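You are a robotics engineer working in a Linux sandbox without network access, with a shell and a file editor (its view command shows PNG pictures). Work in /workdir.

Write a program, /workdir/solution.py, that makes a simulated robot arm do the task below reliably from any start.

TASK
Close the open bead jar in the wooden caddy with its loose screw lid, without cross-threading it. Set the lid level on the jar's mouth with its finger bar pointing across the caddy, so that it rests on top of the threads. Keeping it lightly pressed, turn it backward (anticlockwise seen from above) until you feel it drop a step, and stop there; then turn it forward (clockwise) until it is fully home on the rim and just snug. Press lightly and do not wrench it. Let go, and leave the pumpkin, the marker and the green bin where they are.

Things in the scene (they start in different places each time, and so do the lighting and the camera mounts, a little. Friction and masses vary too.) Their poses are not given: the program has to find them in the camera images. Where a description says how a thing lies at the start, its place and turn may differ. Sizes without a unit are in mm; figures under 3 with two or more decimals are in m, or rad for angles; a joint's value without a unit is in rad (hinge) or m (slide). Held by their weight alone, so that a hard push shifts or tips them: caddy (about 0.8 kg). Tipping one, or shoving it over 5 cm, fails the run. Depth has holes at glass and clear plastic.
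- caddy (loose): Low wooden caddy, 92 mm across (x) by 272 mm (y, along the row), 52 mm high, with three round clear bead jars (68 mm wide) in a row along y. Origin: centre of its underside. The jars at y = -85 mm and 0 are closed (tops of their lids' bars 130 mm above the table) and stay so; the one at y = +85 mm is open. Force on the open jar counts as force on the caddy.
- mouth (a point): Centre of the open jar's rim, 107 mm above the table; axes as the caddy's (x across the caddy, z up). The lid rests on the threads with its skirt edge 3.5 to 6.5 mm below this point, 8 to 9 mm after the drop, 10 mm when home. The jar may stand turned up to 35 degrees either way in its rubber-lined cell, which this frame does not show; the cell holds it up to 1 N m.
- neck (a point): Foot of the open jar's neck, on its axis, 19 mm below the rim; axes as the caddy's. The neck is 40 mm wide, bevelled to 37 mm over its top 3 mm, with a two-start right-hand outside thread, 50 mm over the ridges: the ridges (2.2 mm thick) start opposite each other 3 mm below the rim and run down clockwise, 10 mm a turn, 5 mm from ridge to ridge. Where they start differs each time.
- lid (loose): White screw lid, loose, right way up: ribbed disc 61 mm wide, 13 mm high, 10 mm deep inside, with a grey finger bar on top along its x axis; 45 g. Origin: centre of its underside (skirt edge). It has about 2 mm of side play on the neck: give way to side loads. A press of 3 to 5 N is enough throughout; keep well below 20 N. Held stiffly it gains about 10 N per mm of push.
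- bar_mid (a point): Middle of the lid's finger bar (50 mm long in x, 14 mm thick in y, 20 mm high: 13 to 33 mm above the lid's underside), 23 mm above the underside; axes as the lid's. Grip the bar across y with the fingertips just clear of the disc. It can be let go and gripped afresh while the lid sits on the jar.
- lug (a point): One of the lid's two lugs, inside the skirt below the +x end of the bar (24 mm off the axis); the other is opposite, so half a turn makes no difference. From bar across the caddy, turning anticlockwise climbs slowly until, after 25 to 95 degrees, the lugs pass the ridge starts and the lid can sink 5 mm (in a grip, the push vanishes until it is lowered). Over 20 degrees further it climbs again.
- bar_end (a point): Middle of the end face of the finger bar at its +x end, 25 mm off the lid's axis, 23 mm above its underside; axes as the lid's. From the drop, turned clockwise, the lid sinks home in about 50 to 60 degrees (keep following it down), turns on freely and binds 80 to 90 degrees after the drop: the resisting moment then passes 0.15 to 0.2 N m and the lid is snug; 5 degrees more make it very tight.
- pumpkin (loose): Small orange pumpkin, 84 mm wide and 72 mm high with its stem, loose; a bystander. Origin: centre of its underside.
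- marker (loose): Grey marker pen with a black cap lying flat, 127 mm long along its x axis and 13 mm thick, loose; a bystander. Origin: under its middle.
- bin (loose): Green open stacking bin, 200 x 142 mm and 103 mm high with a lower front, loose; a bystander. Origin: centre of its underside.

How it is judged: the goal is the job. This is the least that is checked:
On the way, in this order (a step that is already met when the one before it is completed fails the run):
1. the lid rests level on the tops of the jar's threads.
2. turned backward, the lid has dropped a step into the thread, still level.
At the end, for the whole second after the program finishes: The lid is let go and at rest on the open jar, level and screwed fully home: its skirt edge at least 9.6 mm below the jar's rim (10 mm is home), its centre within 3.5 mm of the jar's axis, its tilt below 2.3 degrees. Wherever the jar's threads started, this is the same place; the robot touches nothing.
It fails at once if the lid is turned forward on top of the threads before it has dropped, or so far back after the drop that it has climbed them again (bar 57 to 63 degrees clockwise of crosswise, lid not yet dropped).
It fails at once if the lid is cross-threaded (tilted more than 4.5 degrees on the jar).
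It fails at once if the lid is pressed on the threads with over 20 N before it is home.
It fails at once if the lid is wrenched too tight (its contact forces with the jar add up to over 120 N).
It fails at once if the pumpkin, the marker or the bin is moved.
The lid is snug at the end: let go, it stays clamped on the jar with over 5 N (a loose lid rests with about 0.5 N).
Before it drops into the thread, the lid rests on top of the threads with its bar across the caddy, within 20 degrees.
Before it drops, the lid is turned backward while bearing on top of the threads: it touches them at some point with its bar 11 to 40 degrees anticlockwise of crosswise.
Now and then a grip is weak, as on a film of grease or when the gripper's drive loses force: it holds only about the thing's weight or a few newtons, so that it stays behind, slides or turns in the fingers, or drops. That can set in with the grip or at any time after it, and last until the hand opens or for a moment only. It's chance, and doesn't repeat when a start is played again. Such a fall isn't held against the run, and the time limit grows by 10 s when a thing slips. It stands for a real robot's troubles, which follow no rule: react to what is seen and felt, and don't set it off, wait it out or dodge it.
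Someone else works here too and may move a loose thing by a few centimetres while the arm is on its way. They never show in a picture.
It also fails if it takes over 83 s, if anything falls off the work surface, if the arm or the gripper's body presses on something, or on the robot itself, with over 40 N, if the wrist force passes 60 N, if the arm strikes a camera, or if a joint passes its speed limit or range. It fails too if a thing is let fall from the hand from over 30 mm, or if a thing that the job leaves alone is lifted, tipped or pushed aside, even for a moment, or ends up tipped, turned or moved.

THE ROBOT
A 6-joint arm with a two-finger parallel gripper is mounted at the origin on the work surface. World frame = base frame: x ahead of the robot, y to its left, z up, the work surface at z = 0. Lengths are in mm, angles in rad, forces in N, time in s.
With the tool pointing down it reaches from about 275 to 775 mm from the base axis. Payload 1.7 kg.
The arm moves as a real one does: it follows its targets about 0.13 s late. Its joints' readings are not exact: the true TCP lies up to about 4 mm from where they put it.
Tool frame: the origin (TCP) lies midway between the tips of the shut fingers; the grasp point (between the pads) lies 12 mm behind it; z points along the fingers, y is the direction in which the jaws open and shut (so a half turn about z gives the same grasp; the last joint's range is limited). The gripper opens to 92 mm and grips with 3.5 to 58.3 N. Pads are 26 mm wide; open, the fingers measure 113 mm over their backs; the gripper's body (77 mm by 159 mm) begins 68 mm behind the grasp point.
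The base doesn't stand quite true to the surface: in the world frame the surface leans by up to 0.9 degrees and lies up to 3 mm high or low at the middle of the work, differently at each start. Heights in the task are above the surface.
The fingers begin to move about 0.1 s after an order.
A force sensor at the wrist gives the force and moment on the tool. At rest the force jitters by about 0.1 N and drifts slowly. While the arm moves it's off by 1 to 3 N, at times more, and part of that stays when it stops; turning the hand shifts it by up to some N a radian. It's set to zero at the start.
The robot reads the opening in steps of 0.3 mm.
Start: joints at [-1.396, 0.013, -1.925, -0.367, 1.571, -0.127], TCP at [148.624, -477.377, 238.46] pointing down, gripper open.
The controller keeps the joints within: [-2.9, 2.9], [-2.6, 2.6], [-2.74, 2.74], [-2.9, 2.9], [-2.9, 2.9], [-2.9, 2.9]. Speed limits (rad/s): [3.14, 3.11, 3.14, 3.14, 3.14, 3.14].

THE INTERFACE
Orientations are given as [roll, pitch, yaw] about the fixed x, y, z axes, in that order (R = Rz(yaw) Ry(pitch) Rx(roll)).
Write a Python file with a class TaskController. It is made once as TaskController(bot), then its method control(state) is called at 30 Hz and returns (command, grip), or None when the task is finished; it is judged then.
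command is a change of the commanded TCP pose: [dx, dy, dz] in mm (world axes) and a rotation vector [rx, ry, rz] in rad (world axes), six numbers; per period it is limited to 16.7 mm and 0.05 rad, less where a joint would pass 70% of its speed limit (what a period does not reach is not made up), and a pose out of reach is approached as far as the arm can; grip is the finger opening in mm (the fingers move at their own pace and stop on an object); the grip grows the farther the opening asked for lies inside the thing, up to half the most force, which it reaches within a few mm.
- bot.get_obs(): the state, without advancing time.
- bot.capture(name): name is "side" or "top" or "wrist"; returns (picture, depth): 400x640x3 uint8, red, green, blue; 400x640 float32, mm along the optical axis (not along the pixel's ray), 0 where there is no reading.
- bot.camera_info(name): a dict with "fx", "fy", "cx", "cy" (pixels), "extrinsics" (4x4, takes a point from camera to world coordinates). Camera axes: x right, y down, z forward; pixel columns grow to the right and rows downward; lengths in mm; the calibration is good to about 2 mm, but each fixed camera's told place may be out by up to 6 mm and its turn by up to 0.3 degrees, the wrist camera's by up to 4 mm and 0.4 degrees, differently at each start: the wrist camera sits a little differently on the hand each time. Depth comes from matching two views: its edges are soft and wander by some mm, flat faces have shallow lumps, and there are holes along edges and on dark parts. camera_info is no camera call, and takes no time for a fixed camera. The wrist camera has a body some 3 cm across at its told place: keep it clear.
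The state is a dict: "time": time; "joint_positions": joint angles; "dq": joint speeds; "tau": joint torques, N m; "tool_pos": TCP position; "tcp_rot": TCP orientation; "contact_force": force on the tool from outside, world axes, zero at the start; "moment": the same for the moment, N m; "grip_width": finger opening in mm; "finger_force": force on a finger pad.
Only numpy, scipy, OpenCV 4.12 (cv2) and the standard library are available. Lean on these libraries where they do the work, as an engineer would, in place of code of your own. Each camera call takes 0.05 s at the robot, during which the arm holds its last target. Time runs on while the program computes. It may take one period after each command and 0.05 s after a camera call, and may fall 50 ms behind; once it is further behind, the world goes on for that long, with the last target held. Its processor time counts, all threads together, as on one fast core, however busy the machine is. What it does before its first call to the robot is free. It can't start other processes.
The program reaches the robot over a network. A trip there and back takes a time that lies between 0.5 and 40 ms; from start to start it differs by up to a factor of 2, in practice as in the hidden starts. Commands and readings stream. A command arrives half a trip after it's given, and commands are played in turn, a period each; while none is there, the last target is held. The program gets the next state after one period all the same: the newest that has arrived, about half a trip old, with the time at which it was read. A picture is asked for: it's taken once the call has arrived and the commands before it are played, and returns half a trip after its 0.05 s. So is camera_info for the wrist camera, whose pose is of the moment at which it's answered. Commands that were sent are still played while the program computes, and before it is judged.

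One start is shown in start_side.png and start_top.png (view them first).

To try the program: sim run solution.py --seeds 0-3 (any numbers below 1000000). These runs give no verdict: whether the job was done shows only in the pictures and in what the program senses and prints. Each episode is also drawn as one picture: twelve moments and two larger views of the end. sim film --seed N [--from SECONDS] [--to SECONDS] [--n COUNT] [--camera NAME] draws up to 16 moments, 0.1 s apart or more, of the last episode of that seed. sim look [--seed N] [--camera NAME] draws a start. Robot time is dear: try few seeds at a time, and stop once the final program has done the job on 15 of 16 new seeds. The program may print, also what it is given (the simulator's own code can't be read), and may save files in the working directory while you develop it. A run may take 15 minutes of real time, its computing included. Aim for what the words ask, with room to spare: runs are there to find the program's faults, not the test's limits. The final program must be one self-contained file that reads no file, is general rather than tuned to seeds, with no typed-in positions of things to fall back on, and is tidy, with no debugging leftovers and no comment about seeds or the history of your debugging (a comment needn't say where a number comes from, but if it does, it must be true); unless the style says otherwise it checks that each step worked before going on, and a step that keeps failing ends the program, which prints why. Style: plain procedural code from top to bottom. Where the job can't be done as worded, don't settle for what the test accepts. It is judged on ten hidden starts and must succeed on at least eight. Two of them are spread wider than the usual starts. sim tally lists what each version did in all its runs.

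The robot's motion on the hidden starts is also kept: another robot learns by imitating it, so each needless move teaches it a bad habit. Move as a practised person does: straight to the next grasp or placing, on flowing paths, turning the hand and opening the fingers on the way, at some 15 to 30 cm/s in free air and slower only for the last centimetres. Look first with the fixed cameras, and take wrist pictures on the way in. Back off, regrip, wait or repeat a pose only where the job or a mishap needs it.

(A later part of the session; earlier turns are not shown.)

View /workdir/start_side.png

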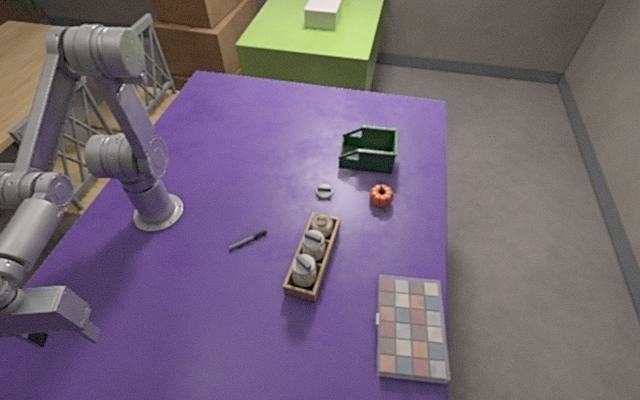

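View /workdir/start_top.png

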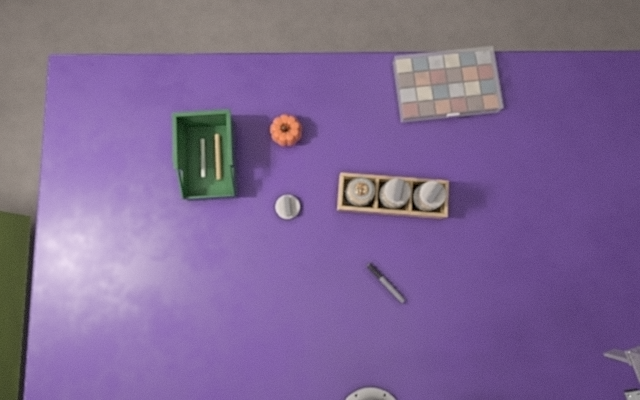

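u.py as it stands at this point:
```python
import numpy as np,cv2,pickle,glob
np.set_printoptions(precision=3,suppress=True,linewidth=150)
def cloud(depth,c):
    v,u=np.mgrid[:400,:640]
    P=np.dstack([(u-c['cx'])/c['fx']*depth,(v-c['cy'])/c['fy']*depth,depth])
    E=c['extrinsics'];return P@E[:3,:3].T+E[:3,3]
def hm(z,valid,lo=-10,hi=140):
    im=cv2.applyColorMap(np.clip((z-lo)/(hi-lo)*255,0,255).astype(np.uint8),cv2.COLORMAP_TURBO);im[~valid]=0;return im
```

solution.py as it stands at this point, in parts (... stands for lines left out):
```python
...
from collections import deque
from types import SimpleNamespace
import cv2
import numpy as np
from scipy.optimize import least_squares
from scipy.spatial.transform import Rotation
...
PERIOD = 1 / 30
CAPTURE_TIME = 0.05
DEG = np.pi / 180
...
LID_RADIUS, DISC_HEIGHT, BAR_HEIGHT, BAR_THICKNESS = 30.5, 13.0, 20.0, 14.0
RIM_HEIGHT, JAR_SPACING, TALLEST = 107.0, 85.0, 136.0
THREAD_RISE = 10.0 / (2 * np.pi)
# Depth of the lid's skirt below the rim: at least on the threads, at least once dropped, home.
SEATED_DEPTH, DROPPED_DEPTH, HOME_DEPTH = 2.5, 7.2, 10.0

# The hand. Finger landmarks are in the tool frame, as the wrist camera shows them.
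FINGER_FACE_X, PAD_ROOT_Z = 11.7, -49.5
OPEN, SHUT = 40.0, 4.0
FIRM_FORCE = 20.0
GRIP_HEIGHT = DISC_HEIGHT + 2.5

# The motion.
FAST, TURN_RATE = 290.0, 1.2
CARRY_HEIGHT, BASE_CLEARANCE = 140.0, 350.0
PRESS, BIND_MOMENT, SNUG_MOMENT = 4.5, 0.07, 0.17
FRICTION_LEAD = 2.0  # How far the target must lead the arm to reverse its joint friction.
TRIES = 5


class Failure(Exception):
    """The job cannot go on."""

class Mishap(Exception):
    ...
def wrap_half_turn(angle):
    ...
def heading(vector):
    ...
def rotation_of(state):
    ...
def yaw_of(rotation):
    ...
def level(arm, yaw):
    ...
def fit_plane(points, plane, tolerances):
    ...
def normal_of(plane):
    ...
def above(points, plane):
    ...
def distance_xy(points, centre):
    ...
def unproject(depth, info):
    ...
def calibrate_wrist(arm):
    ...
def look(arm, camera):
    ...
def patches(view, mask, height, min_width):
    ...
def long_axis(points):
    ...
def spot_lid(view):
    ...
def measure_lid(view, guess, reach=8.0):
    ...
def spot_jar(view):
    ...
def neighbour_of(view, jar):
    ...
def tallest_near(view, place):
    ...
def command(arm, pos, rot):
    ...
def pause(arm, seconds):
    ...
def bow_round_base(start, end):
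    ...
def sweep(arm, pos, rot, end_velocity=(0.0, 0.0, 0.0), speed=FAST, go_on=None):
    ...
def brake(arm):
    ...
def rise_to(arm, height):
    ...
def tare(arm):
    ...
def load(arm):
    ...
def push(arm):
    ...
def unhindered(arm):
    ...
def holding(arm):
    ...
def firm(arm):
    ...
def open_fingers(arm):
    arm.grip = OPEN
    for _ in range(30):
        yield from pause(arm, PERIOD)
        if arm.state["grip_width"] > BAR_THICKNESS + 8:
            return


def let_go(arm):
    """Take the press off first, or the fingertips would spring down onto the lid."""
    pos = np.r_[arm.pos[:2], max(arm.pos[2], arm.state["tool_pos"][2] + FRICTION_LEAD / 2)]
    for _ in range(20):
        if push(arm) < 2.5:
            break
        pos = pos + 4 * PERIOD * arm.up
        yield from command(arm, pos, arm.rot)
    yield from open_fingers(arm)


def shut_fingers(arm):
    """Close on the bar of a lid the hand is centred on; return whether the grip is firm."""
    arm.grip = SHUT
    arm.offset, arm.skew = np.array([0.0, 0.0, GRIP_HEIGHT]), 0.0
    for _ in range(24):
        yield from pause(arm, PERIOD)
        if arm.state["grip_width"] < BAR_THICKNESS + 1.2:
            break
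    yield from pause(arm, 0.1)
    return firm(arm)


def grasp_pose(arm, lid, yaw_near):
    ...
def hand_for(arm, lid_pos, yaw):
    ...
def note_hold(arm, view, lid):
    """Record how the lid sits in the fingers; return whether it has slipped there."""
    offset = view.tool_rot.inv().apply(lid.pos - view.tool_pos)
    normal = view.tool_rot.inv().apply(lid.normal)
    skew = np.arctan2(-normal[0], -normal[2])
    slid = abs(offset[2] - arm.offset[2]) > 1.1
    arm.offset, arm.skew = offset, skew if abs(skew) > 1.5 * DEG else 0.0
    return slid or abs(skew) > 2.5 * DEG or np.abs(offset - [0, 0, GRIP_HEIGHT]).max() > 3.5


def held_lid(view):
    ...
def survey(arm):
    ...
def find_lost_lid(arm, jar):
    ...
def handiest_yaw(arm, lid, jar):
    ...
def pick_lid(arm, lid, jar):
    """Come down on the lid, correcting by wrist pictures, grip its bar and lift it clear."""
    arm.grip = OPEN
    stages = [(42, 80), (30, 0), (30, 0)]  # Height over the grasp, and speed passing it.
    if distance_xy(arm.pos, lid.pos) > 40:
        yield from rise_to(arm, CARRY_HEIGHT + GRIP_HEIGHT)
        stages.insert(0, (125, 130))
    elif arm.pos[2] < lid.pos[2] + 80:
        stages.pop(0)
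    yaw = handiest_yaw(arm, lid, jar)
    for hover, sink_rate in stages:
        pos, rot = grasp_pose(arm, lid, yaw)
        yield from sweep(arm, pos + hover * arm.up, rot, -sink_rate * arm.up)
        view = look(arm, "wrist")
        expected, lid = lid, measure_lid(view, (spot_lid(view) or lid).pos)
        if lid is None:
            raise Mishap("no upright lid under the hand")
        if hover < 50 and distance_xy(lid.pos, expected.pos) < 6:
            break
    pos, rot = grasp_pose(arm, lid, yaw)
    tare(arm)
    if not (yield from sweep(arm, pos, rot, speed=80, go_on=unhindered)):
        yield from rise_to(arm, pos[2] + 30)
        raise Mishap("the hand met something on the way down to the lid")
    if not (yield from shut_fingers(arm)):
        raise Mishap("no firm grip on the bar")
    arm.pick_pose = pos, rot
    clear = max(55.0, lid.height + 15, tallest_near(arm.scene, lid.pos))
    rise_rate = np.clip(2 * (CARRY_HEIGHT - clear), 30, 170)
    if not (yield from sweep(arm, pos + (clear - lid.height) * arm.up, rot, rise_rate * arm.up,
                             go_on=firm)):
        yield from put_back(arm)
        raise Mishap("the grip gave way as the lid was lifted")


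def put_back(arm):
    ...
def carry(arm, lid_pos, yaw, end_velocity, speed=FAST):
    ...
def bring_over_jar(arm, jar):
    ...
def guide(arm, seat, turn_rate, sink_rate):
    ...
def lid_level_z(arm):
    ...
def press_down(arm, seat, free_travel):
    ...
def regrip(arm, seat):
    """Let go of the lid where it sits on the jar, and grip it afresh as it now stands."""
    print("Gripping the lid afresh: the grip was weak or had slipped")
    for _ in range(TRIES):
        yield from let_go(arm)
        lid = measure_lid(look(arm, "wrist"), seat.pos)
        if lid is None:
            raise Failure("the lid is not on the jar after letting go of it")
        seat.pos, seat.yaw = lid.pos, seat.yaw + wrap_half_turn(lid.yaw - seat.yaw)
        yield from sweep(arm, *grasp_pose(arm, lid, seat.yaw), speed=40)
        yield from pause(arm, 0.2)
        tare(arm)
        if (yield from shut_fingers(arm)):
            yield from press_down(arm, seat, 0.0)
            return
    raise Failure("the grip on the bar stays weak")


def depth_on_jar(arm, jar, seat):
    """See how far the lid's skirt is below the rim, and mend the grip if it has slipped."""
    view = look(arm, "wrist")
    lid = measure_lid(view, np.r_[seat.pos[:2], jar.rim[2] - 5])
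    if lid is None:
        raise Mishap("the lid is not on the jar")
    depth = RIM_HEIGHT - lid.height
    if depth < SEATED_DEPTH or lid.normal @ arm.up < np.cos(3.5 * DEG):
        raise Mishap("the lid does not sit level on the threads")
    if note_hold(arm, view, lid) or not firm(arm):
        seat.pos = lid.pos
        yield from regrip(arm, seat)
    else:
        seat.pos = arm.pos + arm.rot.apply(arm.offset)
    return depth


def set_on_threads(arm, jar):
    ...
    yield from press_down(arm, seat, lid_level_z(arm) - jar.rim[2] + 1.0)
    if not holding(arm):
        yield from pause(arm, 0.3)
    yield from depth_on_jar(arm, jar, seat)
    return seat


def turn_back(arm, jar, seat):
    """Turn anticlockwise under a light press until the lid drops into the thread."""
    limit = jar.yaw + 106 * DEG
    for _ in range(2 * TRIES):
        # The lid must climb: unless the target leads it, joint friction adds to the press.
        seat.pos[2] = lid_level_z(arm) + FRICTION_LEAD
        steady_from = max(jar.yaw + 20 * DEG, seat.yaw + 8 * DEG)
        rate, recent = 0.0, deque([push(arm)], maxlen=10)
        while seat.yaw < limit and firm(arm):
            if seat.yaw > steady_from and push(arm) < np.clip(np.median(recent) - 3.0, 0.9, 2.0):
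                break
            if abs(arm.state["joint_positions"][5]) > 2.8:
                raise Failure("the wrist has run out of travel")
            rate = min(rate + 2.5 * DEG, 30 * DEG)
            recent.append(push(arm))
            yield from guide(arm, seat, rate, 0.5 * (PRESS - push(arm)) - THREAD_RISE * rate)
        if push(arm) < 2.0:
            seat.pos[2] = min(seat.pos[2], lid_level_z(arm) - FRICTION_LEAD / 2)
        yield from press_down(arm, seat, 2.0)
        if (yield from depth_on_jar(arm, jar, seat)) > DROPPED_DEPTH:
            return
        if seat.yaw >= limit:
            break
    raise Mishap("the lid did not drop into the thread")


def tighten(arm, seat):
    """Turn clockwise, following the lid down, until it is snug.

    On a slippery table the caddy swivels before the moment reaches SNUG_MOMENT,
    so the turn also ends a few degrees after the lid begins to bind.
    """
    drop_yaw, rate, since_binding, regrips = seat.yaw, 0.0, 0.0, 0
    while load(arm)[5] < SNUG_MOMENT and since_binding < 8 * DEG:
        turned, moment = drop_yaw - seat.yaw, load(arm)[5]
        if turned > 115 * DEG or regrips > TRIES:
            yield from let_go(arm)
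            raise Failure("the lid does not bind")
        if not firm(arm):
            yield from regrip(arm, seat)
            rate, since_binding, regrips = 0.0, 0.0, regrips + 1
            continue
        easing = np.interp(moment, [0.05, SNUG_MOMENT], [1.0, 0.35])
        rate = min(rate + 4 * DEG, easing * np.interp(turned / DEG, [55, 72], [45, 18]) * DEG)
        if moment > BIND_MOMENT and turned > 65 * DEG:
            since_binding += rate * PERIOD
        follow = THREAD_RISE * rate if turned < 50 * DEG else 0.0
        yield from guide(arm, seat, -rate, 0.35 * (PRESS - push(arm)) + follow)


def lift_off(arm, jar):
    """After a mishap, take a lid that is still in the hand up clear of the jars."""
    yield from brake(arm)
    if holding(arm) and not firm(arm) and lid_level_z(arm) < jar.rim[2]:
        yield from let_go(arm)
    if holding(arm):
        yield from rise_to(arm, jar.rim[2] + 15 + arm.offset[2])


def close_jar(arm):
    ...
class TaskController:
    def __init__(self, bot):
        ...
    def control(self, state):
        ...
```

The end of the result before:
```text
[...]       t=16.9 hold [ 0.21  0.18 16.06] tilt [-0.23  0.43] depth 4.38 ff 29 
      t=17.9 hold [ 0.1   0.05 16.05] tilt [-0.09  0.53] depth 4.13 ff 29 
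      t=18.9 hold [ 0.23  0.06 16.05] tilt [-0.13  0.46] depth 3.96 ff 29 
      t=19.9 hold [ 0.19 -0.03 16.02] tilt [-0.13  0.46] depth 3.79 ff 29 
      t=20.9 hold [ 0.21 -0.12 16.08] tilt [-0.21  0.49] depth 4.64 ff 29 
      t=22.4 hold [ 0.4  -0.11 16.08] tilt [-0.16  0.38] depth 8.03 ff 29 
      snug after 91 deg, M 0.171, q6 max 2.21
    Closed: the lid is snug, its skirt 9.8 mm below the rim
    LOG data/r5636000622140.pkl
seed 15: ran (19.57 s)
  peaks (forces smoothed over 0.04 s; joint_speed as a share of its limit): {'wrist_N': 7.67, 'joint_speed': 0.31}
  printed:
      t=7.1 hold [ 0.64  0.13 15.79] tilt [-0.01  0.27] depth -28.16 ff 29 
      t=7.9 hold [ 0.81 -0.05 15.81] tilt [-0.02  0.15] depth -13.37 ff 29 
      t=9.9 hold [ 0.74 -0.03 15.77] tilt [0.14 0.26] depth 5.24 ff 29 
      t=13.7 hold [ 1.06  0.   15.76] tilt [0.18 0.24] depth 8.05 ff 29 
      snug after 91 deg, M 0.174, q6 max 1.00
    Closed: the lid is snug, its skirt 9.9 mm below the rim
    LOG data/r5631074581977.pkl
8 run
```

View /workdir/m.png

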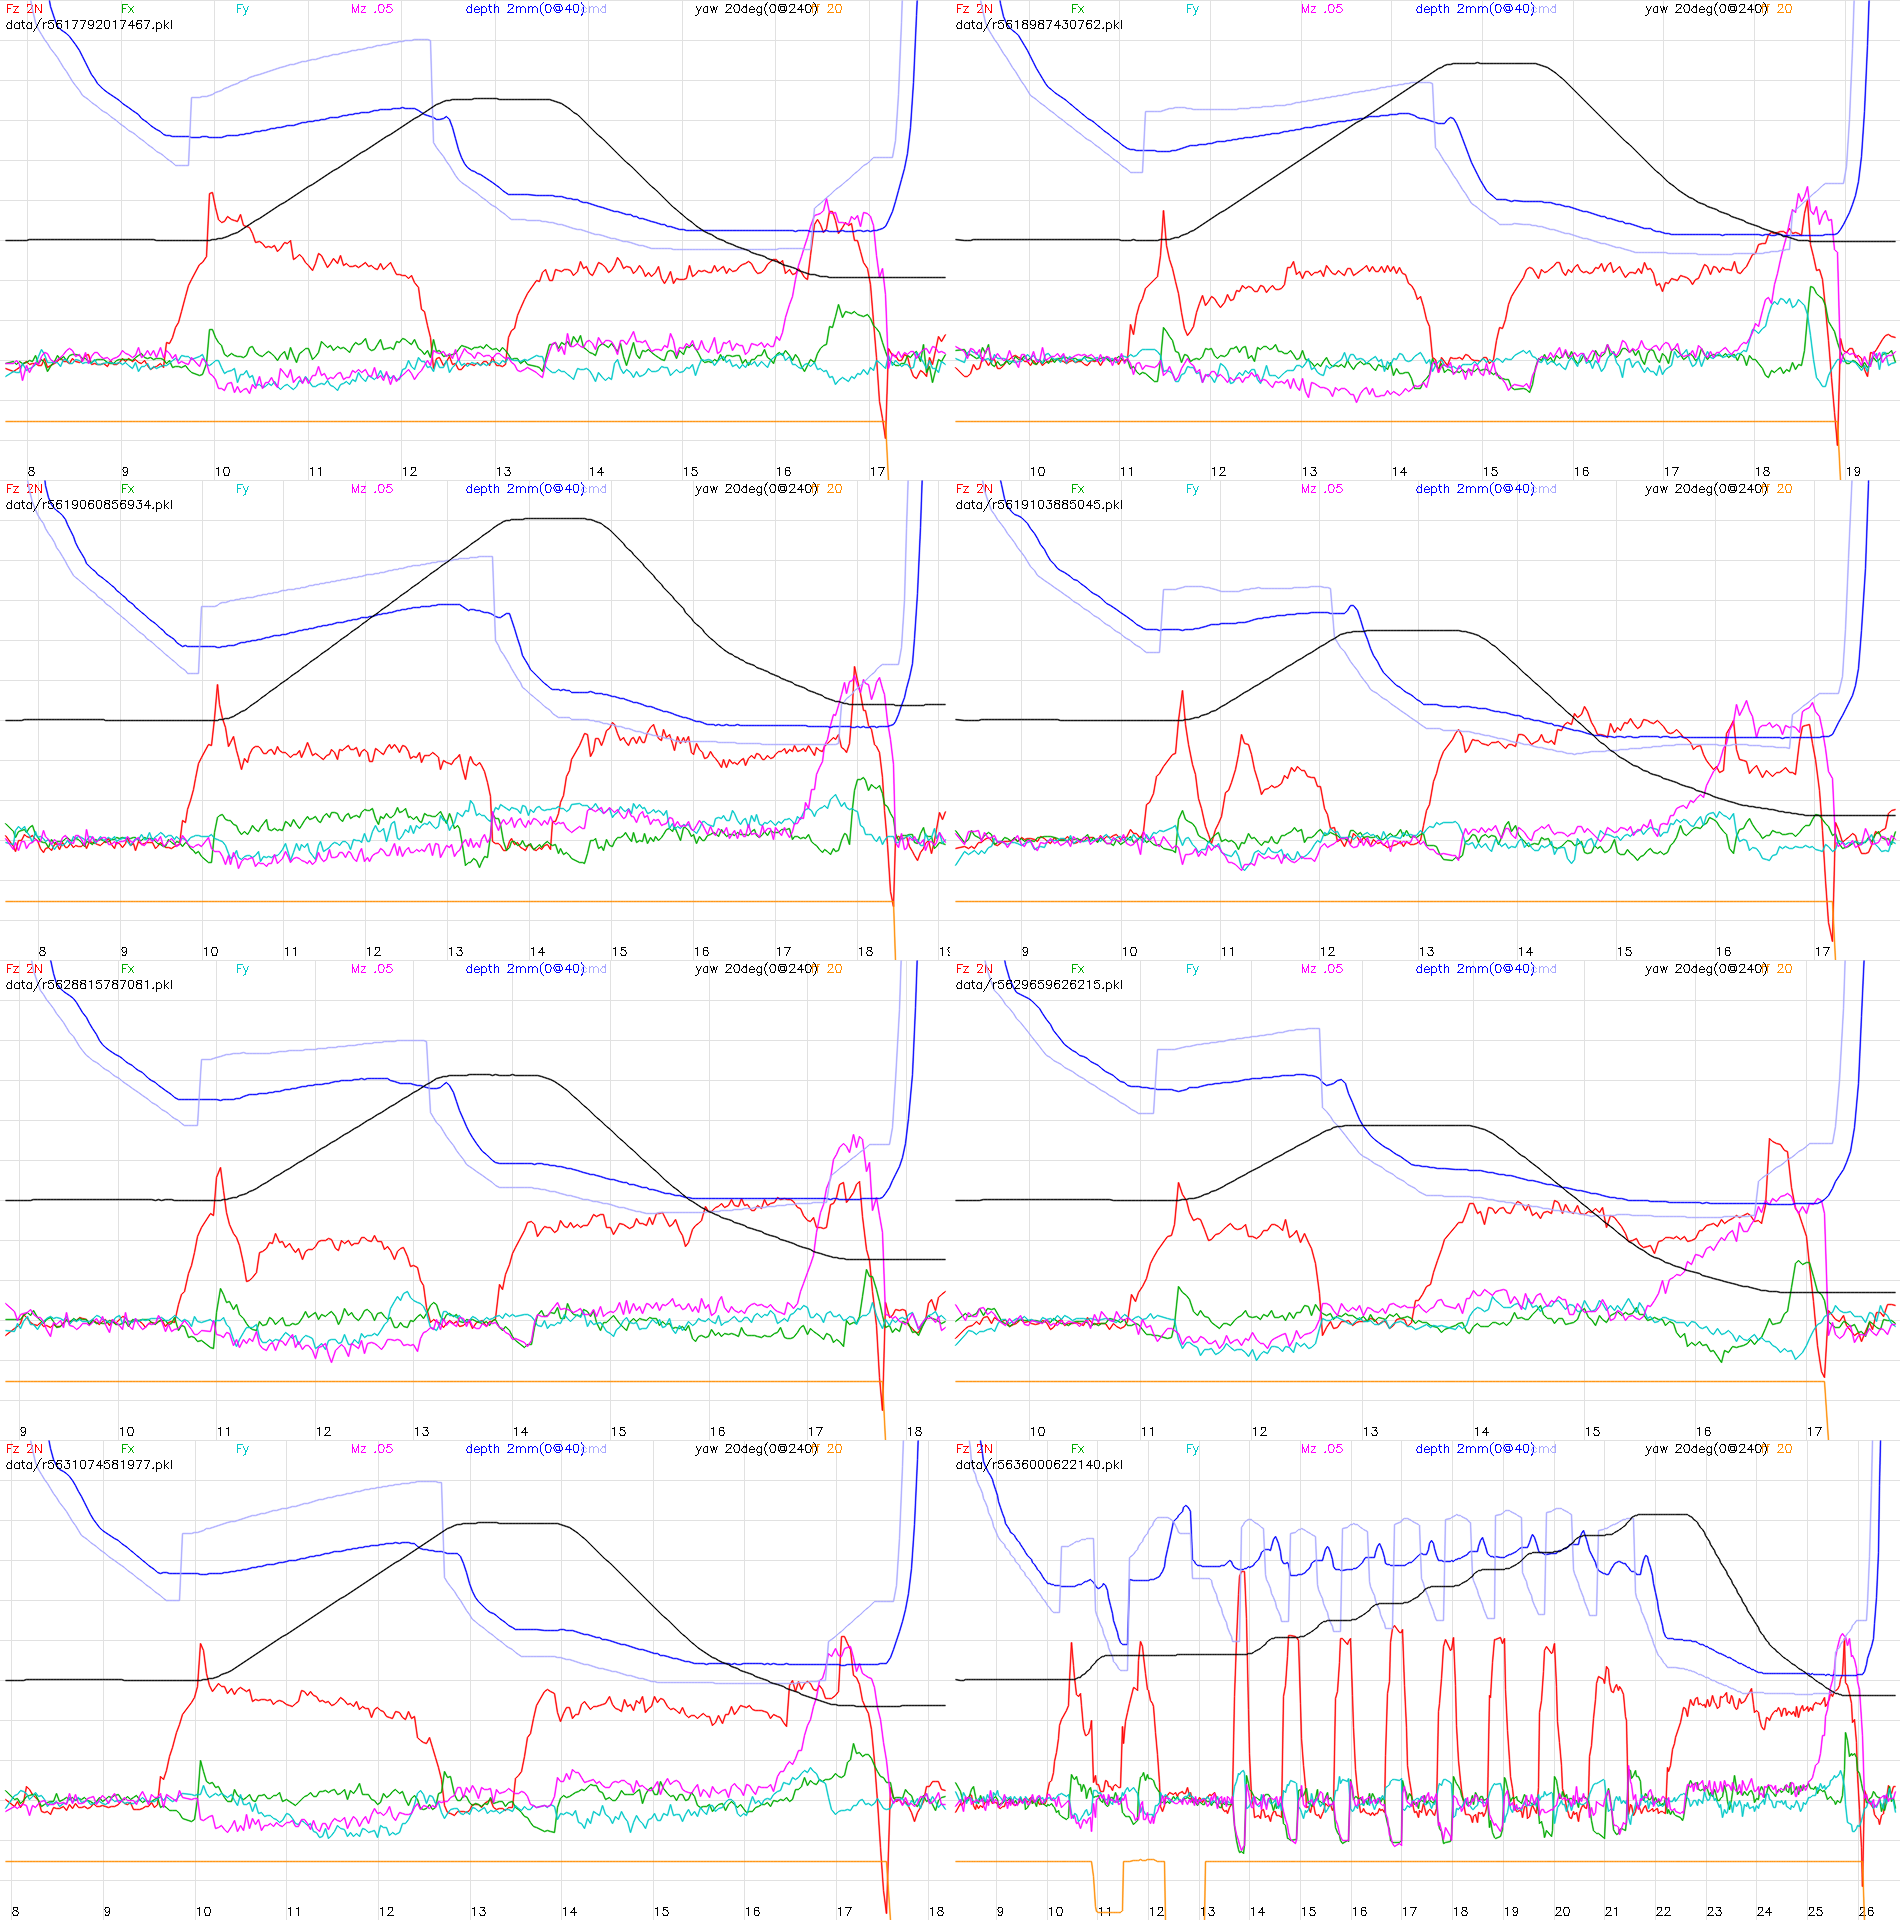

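```bash
cd /workdir; python3 - <<'E'
s=open('solution.py').read()
a=s.index("def let_go");b=s.index("def shut_fingers")
s=s[:a]+'''def let_go(arm):
    """Take the press off first, or the fingertips would spring down onto the lid."""
    eased = np.r_[arm.pos[:2], arm.state["tool_pos"][2] + FRICTION_LEAD]
    for _ in range(11):
        if push(arm) < 3.0:
            break
        yield from command(arm, eased, arm.rot)
    yield from open_fingers(arm)


'''+s[b:]
s=s.replace("FRICTION_LEAD = 2.0 ","FRICTION_LEAD = 1.8 ")
s=s.replace('''    """Let go of the lid where it sits on the jar, and grip it afresh as it now stands."""''','''    """Let go of the lid on the jar and grip it afresh; return its depth below the rim."""''')
s=s.replace('''            yield from press_down(arm, seat, 0.0)
            return
''','''            return RIM_HEIGHT - lid.height
''')
s=s.replace('''        seat.pos = lid.pos
        yield from regrip(arm, seat)
    else:
        seat.pos = arm.pos + arm.rot.apply(arm.offset)
    return depth''','''        seat.pos = lid.pos
        return (yield from regrip(arm, seat))
    seat.pos = arm.pos + arm.rot.apply(arm.offset)
    return depth''')
a=s.index("def turn_back");b=s.index("def lift_off")
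s=s[:a]+'''def climb(arm, seat, earliest, limit):
    """Turn anticlockwise under a light press until the lid loses its footing or the grip fails."""
    rate, recent, crest = 0.0, deque([push(arm)], maxlen=10), lid_level_z(arm)
    while seat.yaw < limit and firm(arm) and lid_level_z(arm) > crest - 2.5:
        if seat.yaw > earliest and push(arm) < np.clip(np.median(recent) - 3.0, 0.9, 2.0):
            return
        if abs(arm.state["joint_positions"][5]) > 2.8:
            raise Failure("the wrist has run out of travel")
        recent.append(push(arm))
        rate, crest = min(rate + 2.5 * DEG, 30 * DEG), max(crest, lid_level_z(arm))
        yield from guide(arm, seat, rate, 0.5 * (PRESS - push(arm)) - THREAD_RISE * rate)


def turn_back(arm, jar, seat):
    """Turn the lid backward until it is felt, and then seen, to have dropped into the thread."""
    limit, lead = jar.yaw + 106 * DEG, FRICTION_LEAD
    for _ in range(2 * TRIES):
        # The lid must climb: unless the target leads it, joint friction adds to the press.
        seat.pos[2] = lid_level_z(arm) + lead * np.clip(push(arm) / PRESS, 0.0, 1.0)
        yield from climb(arm, seat, max(jar.yaw + 20 * DEG, seat.yaw + 10 * DEG), limit)
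        if firm(arm):
            seat.pos[2] = min(seat.pos[2], lid_level_z(arm) - FRICTION_LEAD / 2)
            yield from press_down(arm, seat, 2.0)
        if (yield from depth_on_jar(arm, jar, seat)) > DROPPED_DEPTH:
            return
        if seat.yaw >= limit:
            break
        lead *= 0.4
    raise Mishap("the lid did not drop into the thread")


def tighten(arm, seat):
    """Turn clockwise, following the lid down, until it is snug.

    On a slippery table the caddy swivels before the moment reaches SNUG_MOMENT,
    so the turn also ends when the lid has bound and the moment has stopped rising.
    """
    drop_yaw, rate, regrips = seat.yaw, 0.0, 0
    peak, peak_yaw = 0.0, seat.yaw
    while load(arm)[5] < SNUG_MOMENT:
        turned, moment = drop_yaw - seat.yaw, load(arm)[5]
        if turned > 115 * DEG or regrips > TRIES:
            yield from let_go(arm)
            raise Failure("the lid does not bind")
        if not firm(arm):
            yield from regrip(arm, seat)
            rate, peak, regrips = 0.0, 0.0, regrips + 1
            continue
        if moment > peak + 0.01 and turned > 65 * DEG:
            peak, peak_yaw = moment, seat.yaw
        patience = np.interp(peak, [BIND_MOMENT, 0.13], [10, 3]) * DEG
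        if peak > BIND_MOMENT and peak_yaw - seat.yaw > patience:
            return
        easing = np.interp(moment, [0.05, SNUG_MOMENT], [1.0, 0.35])
        rate = min(rate + 4 * DEG, easing * np.interp(turned / DEG, [55, 72], [45, 18]) * DEG)
        follow = THREAD_RISE * rate if turned < 50 * DEG else 0.0
        yield from guide(arm, seat, -rate, 0.35 * (PRESS - push(arm)) + follow)


'''+s[b:]
open('solution.py','w').write(s)
E
cat >> hook.py <<'E'
_bo=bring_over_jar
def bring_over_jar(arm,jar):
    yield from _bo(arm,jar);arm._jar=jar
_lk=look
def look(arm,c):
    v=_lk(arm,c)
    if c=='wrist' and hasattr(arm,'_jar') and arm.grip==OPEN and v.tool_pos[2]>135:
        n=neighbour_of(v,arm._jar);print('  caddy swivel',n and round(float((heading(arm._jar.rim-n.pos)-heading(arm._jar.along))/DEG),1),'neighbour depth',n and round(107-n.height,1))
    return v
E
cat > inj.py <<'E'
_C=TaskController
class TaskController(_C):
    t0=None
    def control(s,st):
        r=super().control(st)
        if r is None:return r
        w=s.L['log'][-1]['where']
        if s.t0 is None and (COND): s.t0=st['time'];print('  INJECT at %.1f'%s.t0,st['tool_pos'])
        if s.t0 is not None and st['time']-s.t0<DUR and r[1]==SHUT: return r[0],GRIP
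        return r
E
mk(){ cat solution.py hook.py > $1; sed "s/COND/$2/;s/DUR/$3/;s/GRIP/$4/" inj.py >> $1; }
mk dA.py "'pick_lid' in w and s.arm.grip==SHUT and 'sweep' in w" 0.4 15.5
mk dB.py "'carry' in w and st['tool_pos'][2]>140" 0.4 15.5
mk dC.py "'set_on_threads' in w" 0.4 15.5
mk dD.py "'tighten' in w and load(s.arm)[5]>0.06" 0.6 14.0
(sim run dA.py --seeds 16 > oA & sim run dB.py --seeds 17 > oB; wait); sim run dC.py --seeds 18 >oC;  sim run dD.py --seeds 11 > oD; cat oA oB oC oD;  python3 p.py 4
```

View /workdir/m.png

```text
seed 16: ran (23.56 s)
  peaks (forces smoothed over 0.04 s; joint_speed as a share of its limit): {'wrist_N': 11.24, 'joint_speed': 0.48}; upsets: ['lid was moved 20 mm at 3.5 s']
  printed:
      INJECT at 6.1 [447.6  297.44  20.38]
    Mishap: the grip gave way as the lid was lifted
      t=11.4 hold [ 0.82  0.42 16.23] tilt [0.92 0.07] depth -34.81 ff 29 
      t=12.2 hold [ 1.    0.24 16.26] tilt [ 0.8  -0.02] depth -14.10 ff 29 
      t=14.3 hold [ 0.92  0.25 16.28] tilt [ 0.66 -0.06] depth 5.38 ff 29 
      t=18.1 hold [ 1.1   0.38 16.27] tilt [ 0.7  -0.02] depth 8.21 ff 29 
      snug after 85 deg, M 0.171, q6 max 2.28
      caddy swivel 0.6 neighbour depth 10.0
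    Closed: the lid is snug, its skirt 9.9 mm below the rim
    LOG data/r5926626843762.pkl
seed 16 drawn, picture: /workdir/pics/film_25_16.png
1 run
seed 17: ran (22.52 s, 0.07 s of it while the program computed)
  peaks (forces smoothed over 0.04 s; joint_speed as a share of its limit): {'wrist_N': 8.64, 'joint_speed': 0.26}
  printed:
      INJECT at 6.5 [547.39  15.33 141.31]
    Mishap: the lid hangs askew in the hand
      t=11.3 hold [ 0.53  0.26 14.27] tilt [-0.4  -0.09] depth -23.66 ff 29 SLIP
      t=12.2 hold [ 0.84  0.14 14.31] tilt [-0.35 -0.15] depth -13.17 ff 29 
      t=14.0 hold [ 0.62  0.18 14.26] tilt [-0.23 -0.12] depth 4.37 ff 29 
      t=17.0 hold [ 0.51  0.25 14.26] tilt [-0.25 -0.08] depth 8.03 ff 29 
      snug after 86 deg, M 0.175, q6 max 1.07
      caddy swivel 3.3 neighbour depth 9.7
    Closed: the lid is snug, its skirt 9.6 mm below the rim
    LOG data/r5925897057220.pkl
seed 17 drawn, picture: /workdir/pics/film_24_17.png
1 run
seed 18: ran (25.84 s, 0.05 s of it while the program computed)
  peaks (forces smoothed over 0.04 s; joint_speed as a share of its limit): {'wrist_N': 10.81, 'joint_speed': 0.26}; upsets: ['lid was moved 35 mm at 3.3 s']
  printed:
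      t=7.1 hold [-0.31 -0.06 15.59] tilt [ 0.04 -0.01] depth -31.04 ff 29 
      t=7.9 hold [-0.61 -0.   15.6 ] tilt [-0.04 -0.  ] depth -13.63 ff 29 
      INJECT at 7.9 [594.83 -17.55 141.4 ]
      t=11.2 hold [ 1.06  0.31 13.09] tilt [0.03 0.01] depth 6.49 ff 3 SLIP
    Gripping the lid afresh: the grip was weak or had slipped
      t=13.9 hold [ 0.89  0.13 14.18] tilt [ 0.15 -0.18] depth 5.77 ff 29 SLIP
    Gripping the lid afresh: the grip was weak or had slipped
      t=19.0 hold [-0.44 -0.33 16.83] tilt [0.02 0.3 ] depth 8.59 ff 29 SLIP
    Gripping the lid afresh: the grip was weak or had slipped
      snug after 89 deg, M 0.175, q6 max 1.54
      caddy swivel 2.2 neighbour depth 10.3
    Closed: the lid is snug, its skirt 10.2 mm below the rim
    LOG data/r5955699171416.pkl
seed 18 drawn, picture: /workdir/pics/film_26_18.png
1 run
seed 11: ran (20.28 s, 0.05 s of it while the program computed)
  peaks (forces smoothed over 0.04 s; joint_speed as a share of its limit): {'wrist_N': 7.06, 'joint_speed': 0.27}
  printed:
      t=7.6 hold [ 0.75  0.44 16.19] tilt [-0.24 -0.4 ] depth -30.00 ff 29 
      t=8.3 hold [ 0.97  0.47 16.22] tilt [-0.3  -0.34] depth -16.41 ff 29 
      t=10.4 hold [ 0.96  0.58 16.15] tilt [ 0.05 -0.45] depth 5.05 ff 29 
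      t=13.2 hold [ 0.71  0.59 16.22] tilt [-0.26 -0.46] depth 8.86 ff 29 
      INJECT at 15.9 [454.93 -70.14 112.69]
    Gripping the lid afresh: the grip was weak or had slipped
      snug after 89 deg, M 0.171, q6 max 0.85
      caddy swivel 0.6 neighbour depth 10.5
    Closed: the lid is snug, its skirt 10.5 mm below the rim
    LOG data/r5969033706854.pkl
seed 11 drawn, picture: /workdir/pics/film_27_11.png
1 run
```

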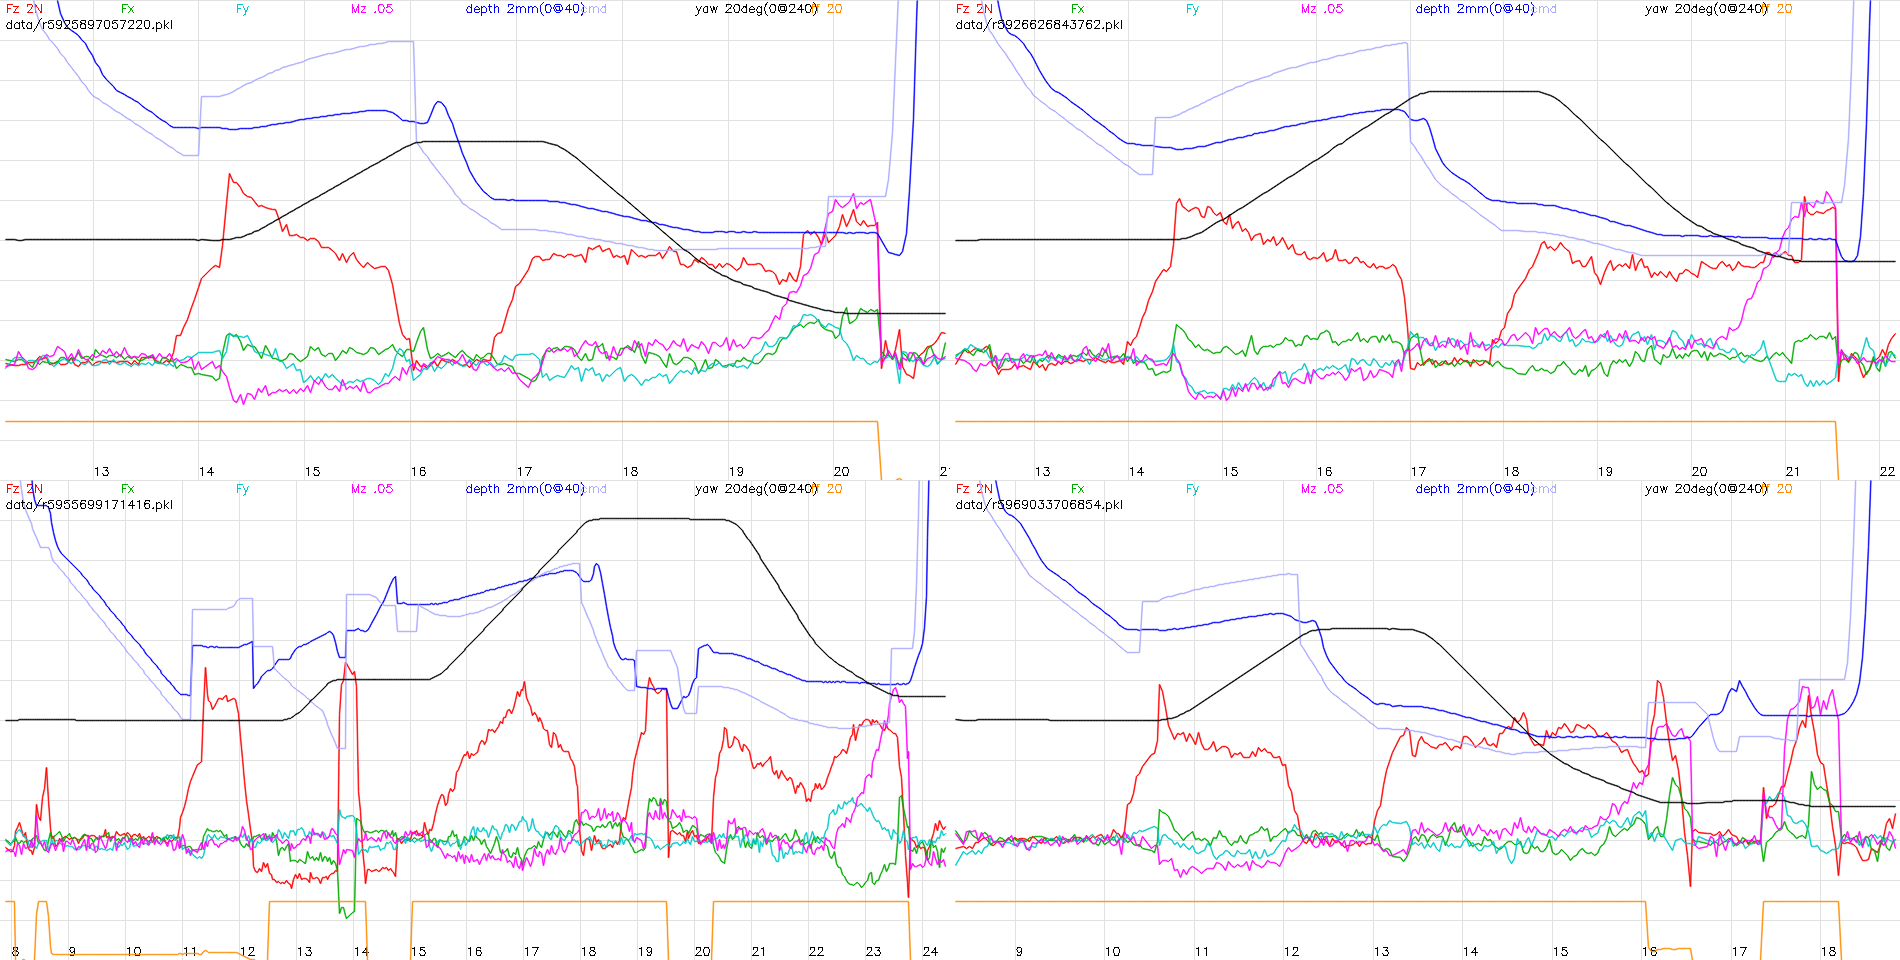

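```bash
cd /workdir; python3 - <<'E'
s=open('solution.py').read()
s=s.replace("DISC_HEIGHT + 2.5\n","DISC_HEIGHT + 3.0\n").replace("arm.offset[2]) > 1.1","arm.offset[2]) > 1.5")
s=s.replace('''def shut_fingers(arm):
    """Close on the bar of a lid the hand is centred on; return whether the grip is firm."""
    arm.grip = SHUT
    arm.offset, arm.skew = np.array([0.0, 0.0, GRIP_HEIGHT]), 0.0
''','''def shut_fingers(arm, lid):
    """Close on the bar of a lid the hand is centred on; return whether the grip is firm."""
    arm.grip = SHUT
''')
s=s.replace('''    yield from pause(arm, 0.1)
    return firm(arm)''','''    yield from pause(arm, 0.1)
    x, _, z = rotation_of(arm.state).inv().apply(lid.pos - arm.state["tool_pos"])
    arm.offset, arm.skew = np.array([x, 0.0, z]), 0.0
    return firm(arm)''')
s=s.replace("(yield from shut_fingers(arm))","(yield from shut_fingers(arm, lid))")
s=s.replace('''        seat.pos, seat.yaw = lid.pos, seat.yaw + wrap_half_turn(lid.yaw - seat.yaw)
''','''        seat.yaw += wrap_half_turn(lid.yaw - seat.yaw)
''')
s=s.replace('''            return RIM_HEIGHT - lid.height
''','''            seat.pos = arm.pos + arm.rot.apply(arm.offset)
            return RIM_HEIGHT - lid.height
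''')
open('solution.py','w').write(s)
E
cat > p2.py <<'E'
from u import *
import sys
I=[]
for f in sorted(glob.glob('data/r*'))[int(sys.argv[1]):int(sys.argv[2]) or None]:
    L=pickle.load(open(f,'rb'))['log'];t=np.array([s['time'] for s in L]);P=np.array([s['tool_pos'] for s in L]);k=t<14
    v=np.linalg.norm(np.diff(P,axis=0),axis=1)/np.maximum(np.diff(t),1e-3)
    im=np.full((400,1600,3),255,np.uint8)
    pl=lambda x,y,c:cv2.polylines(im,[np.c_[x,y].astype(int)],False,c,1,cv2.LINE_AA)
    for y in range(0,400,100):cv2.line(im,(0,y-5),(700,y-5),(220,220,220))
    pl(t[1:][k[1:]]*50,395-v[k[1:]],(0,0,255));pl(t[k]*50,395-P[k,2],(255,0,0));pl(t[k]*50,200-np.array([s['cyaw'] for s in L])[k]*57,(0,150,0))
    pl(1150-P[:,1]*.8,395-P[:,2],(255,0,0));pl(1150-P[:,1]*.8,395-P[:,0]*.55,(0,0,0))
    I.append(im)
cv2.imwrite('m.png',np.vstack(I))
E
python3 p2.py -6 -2
```

View /workdir/m.png

View /workdir/pics/film_24_17.png

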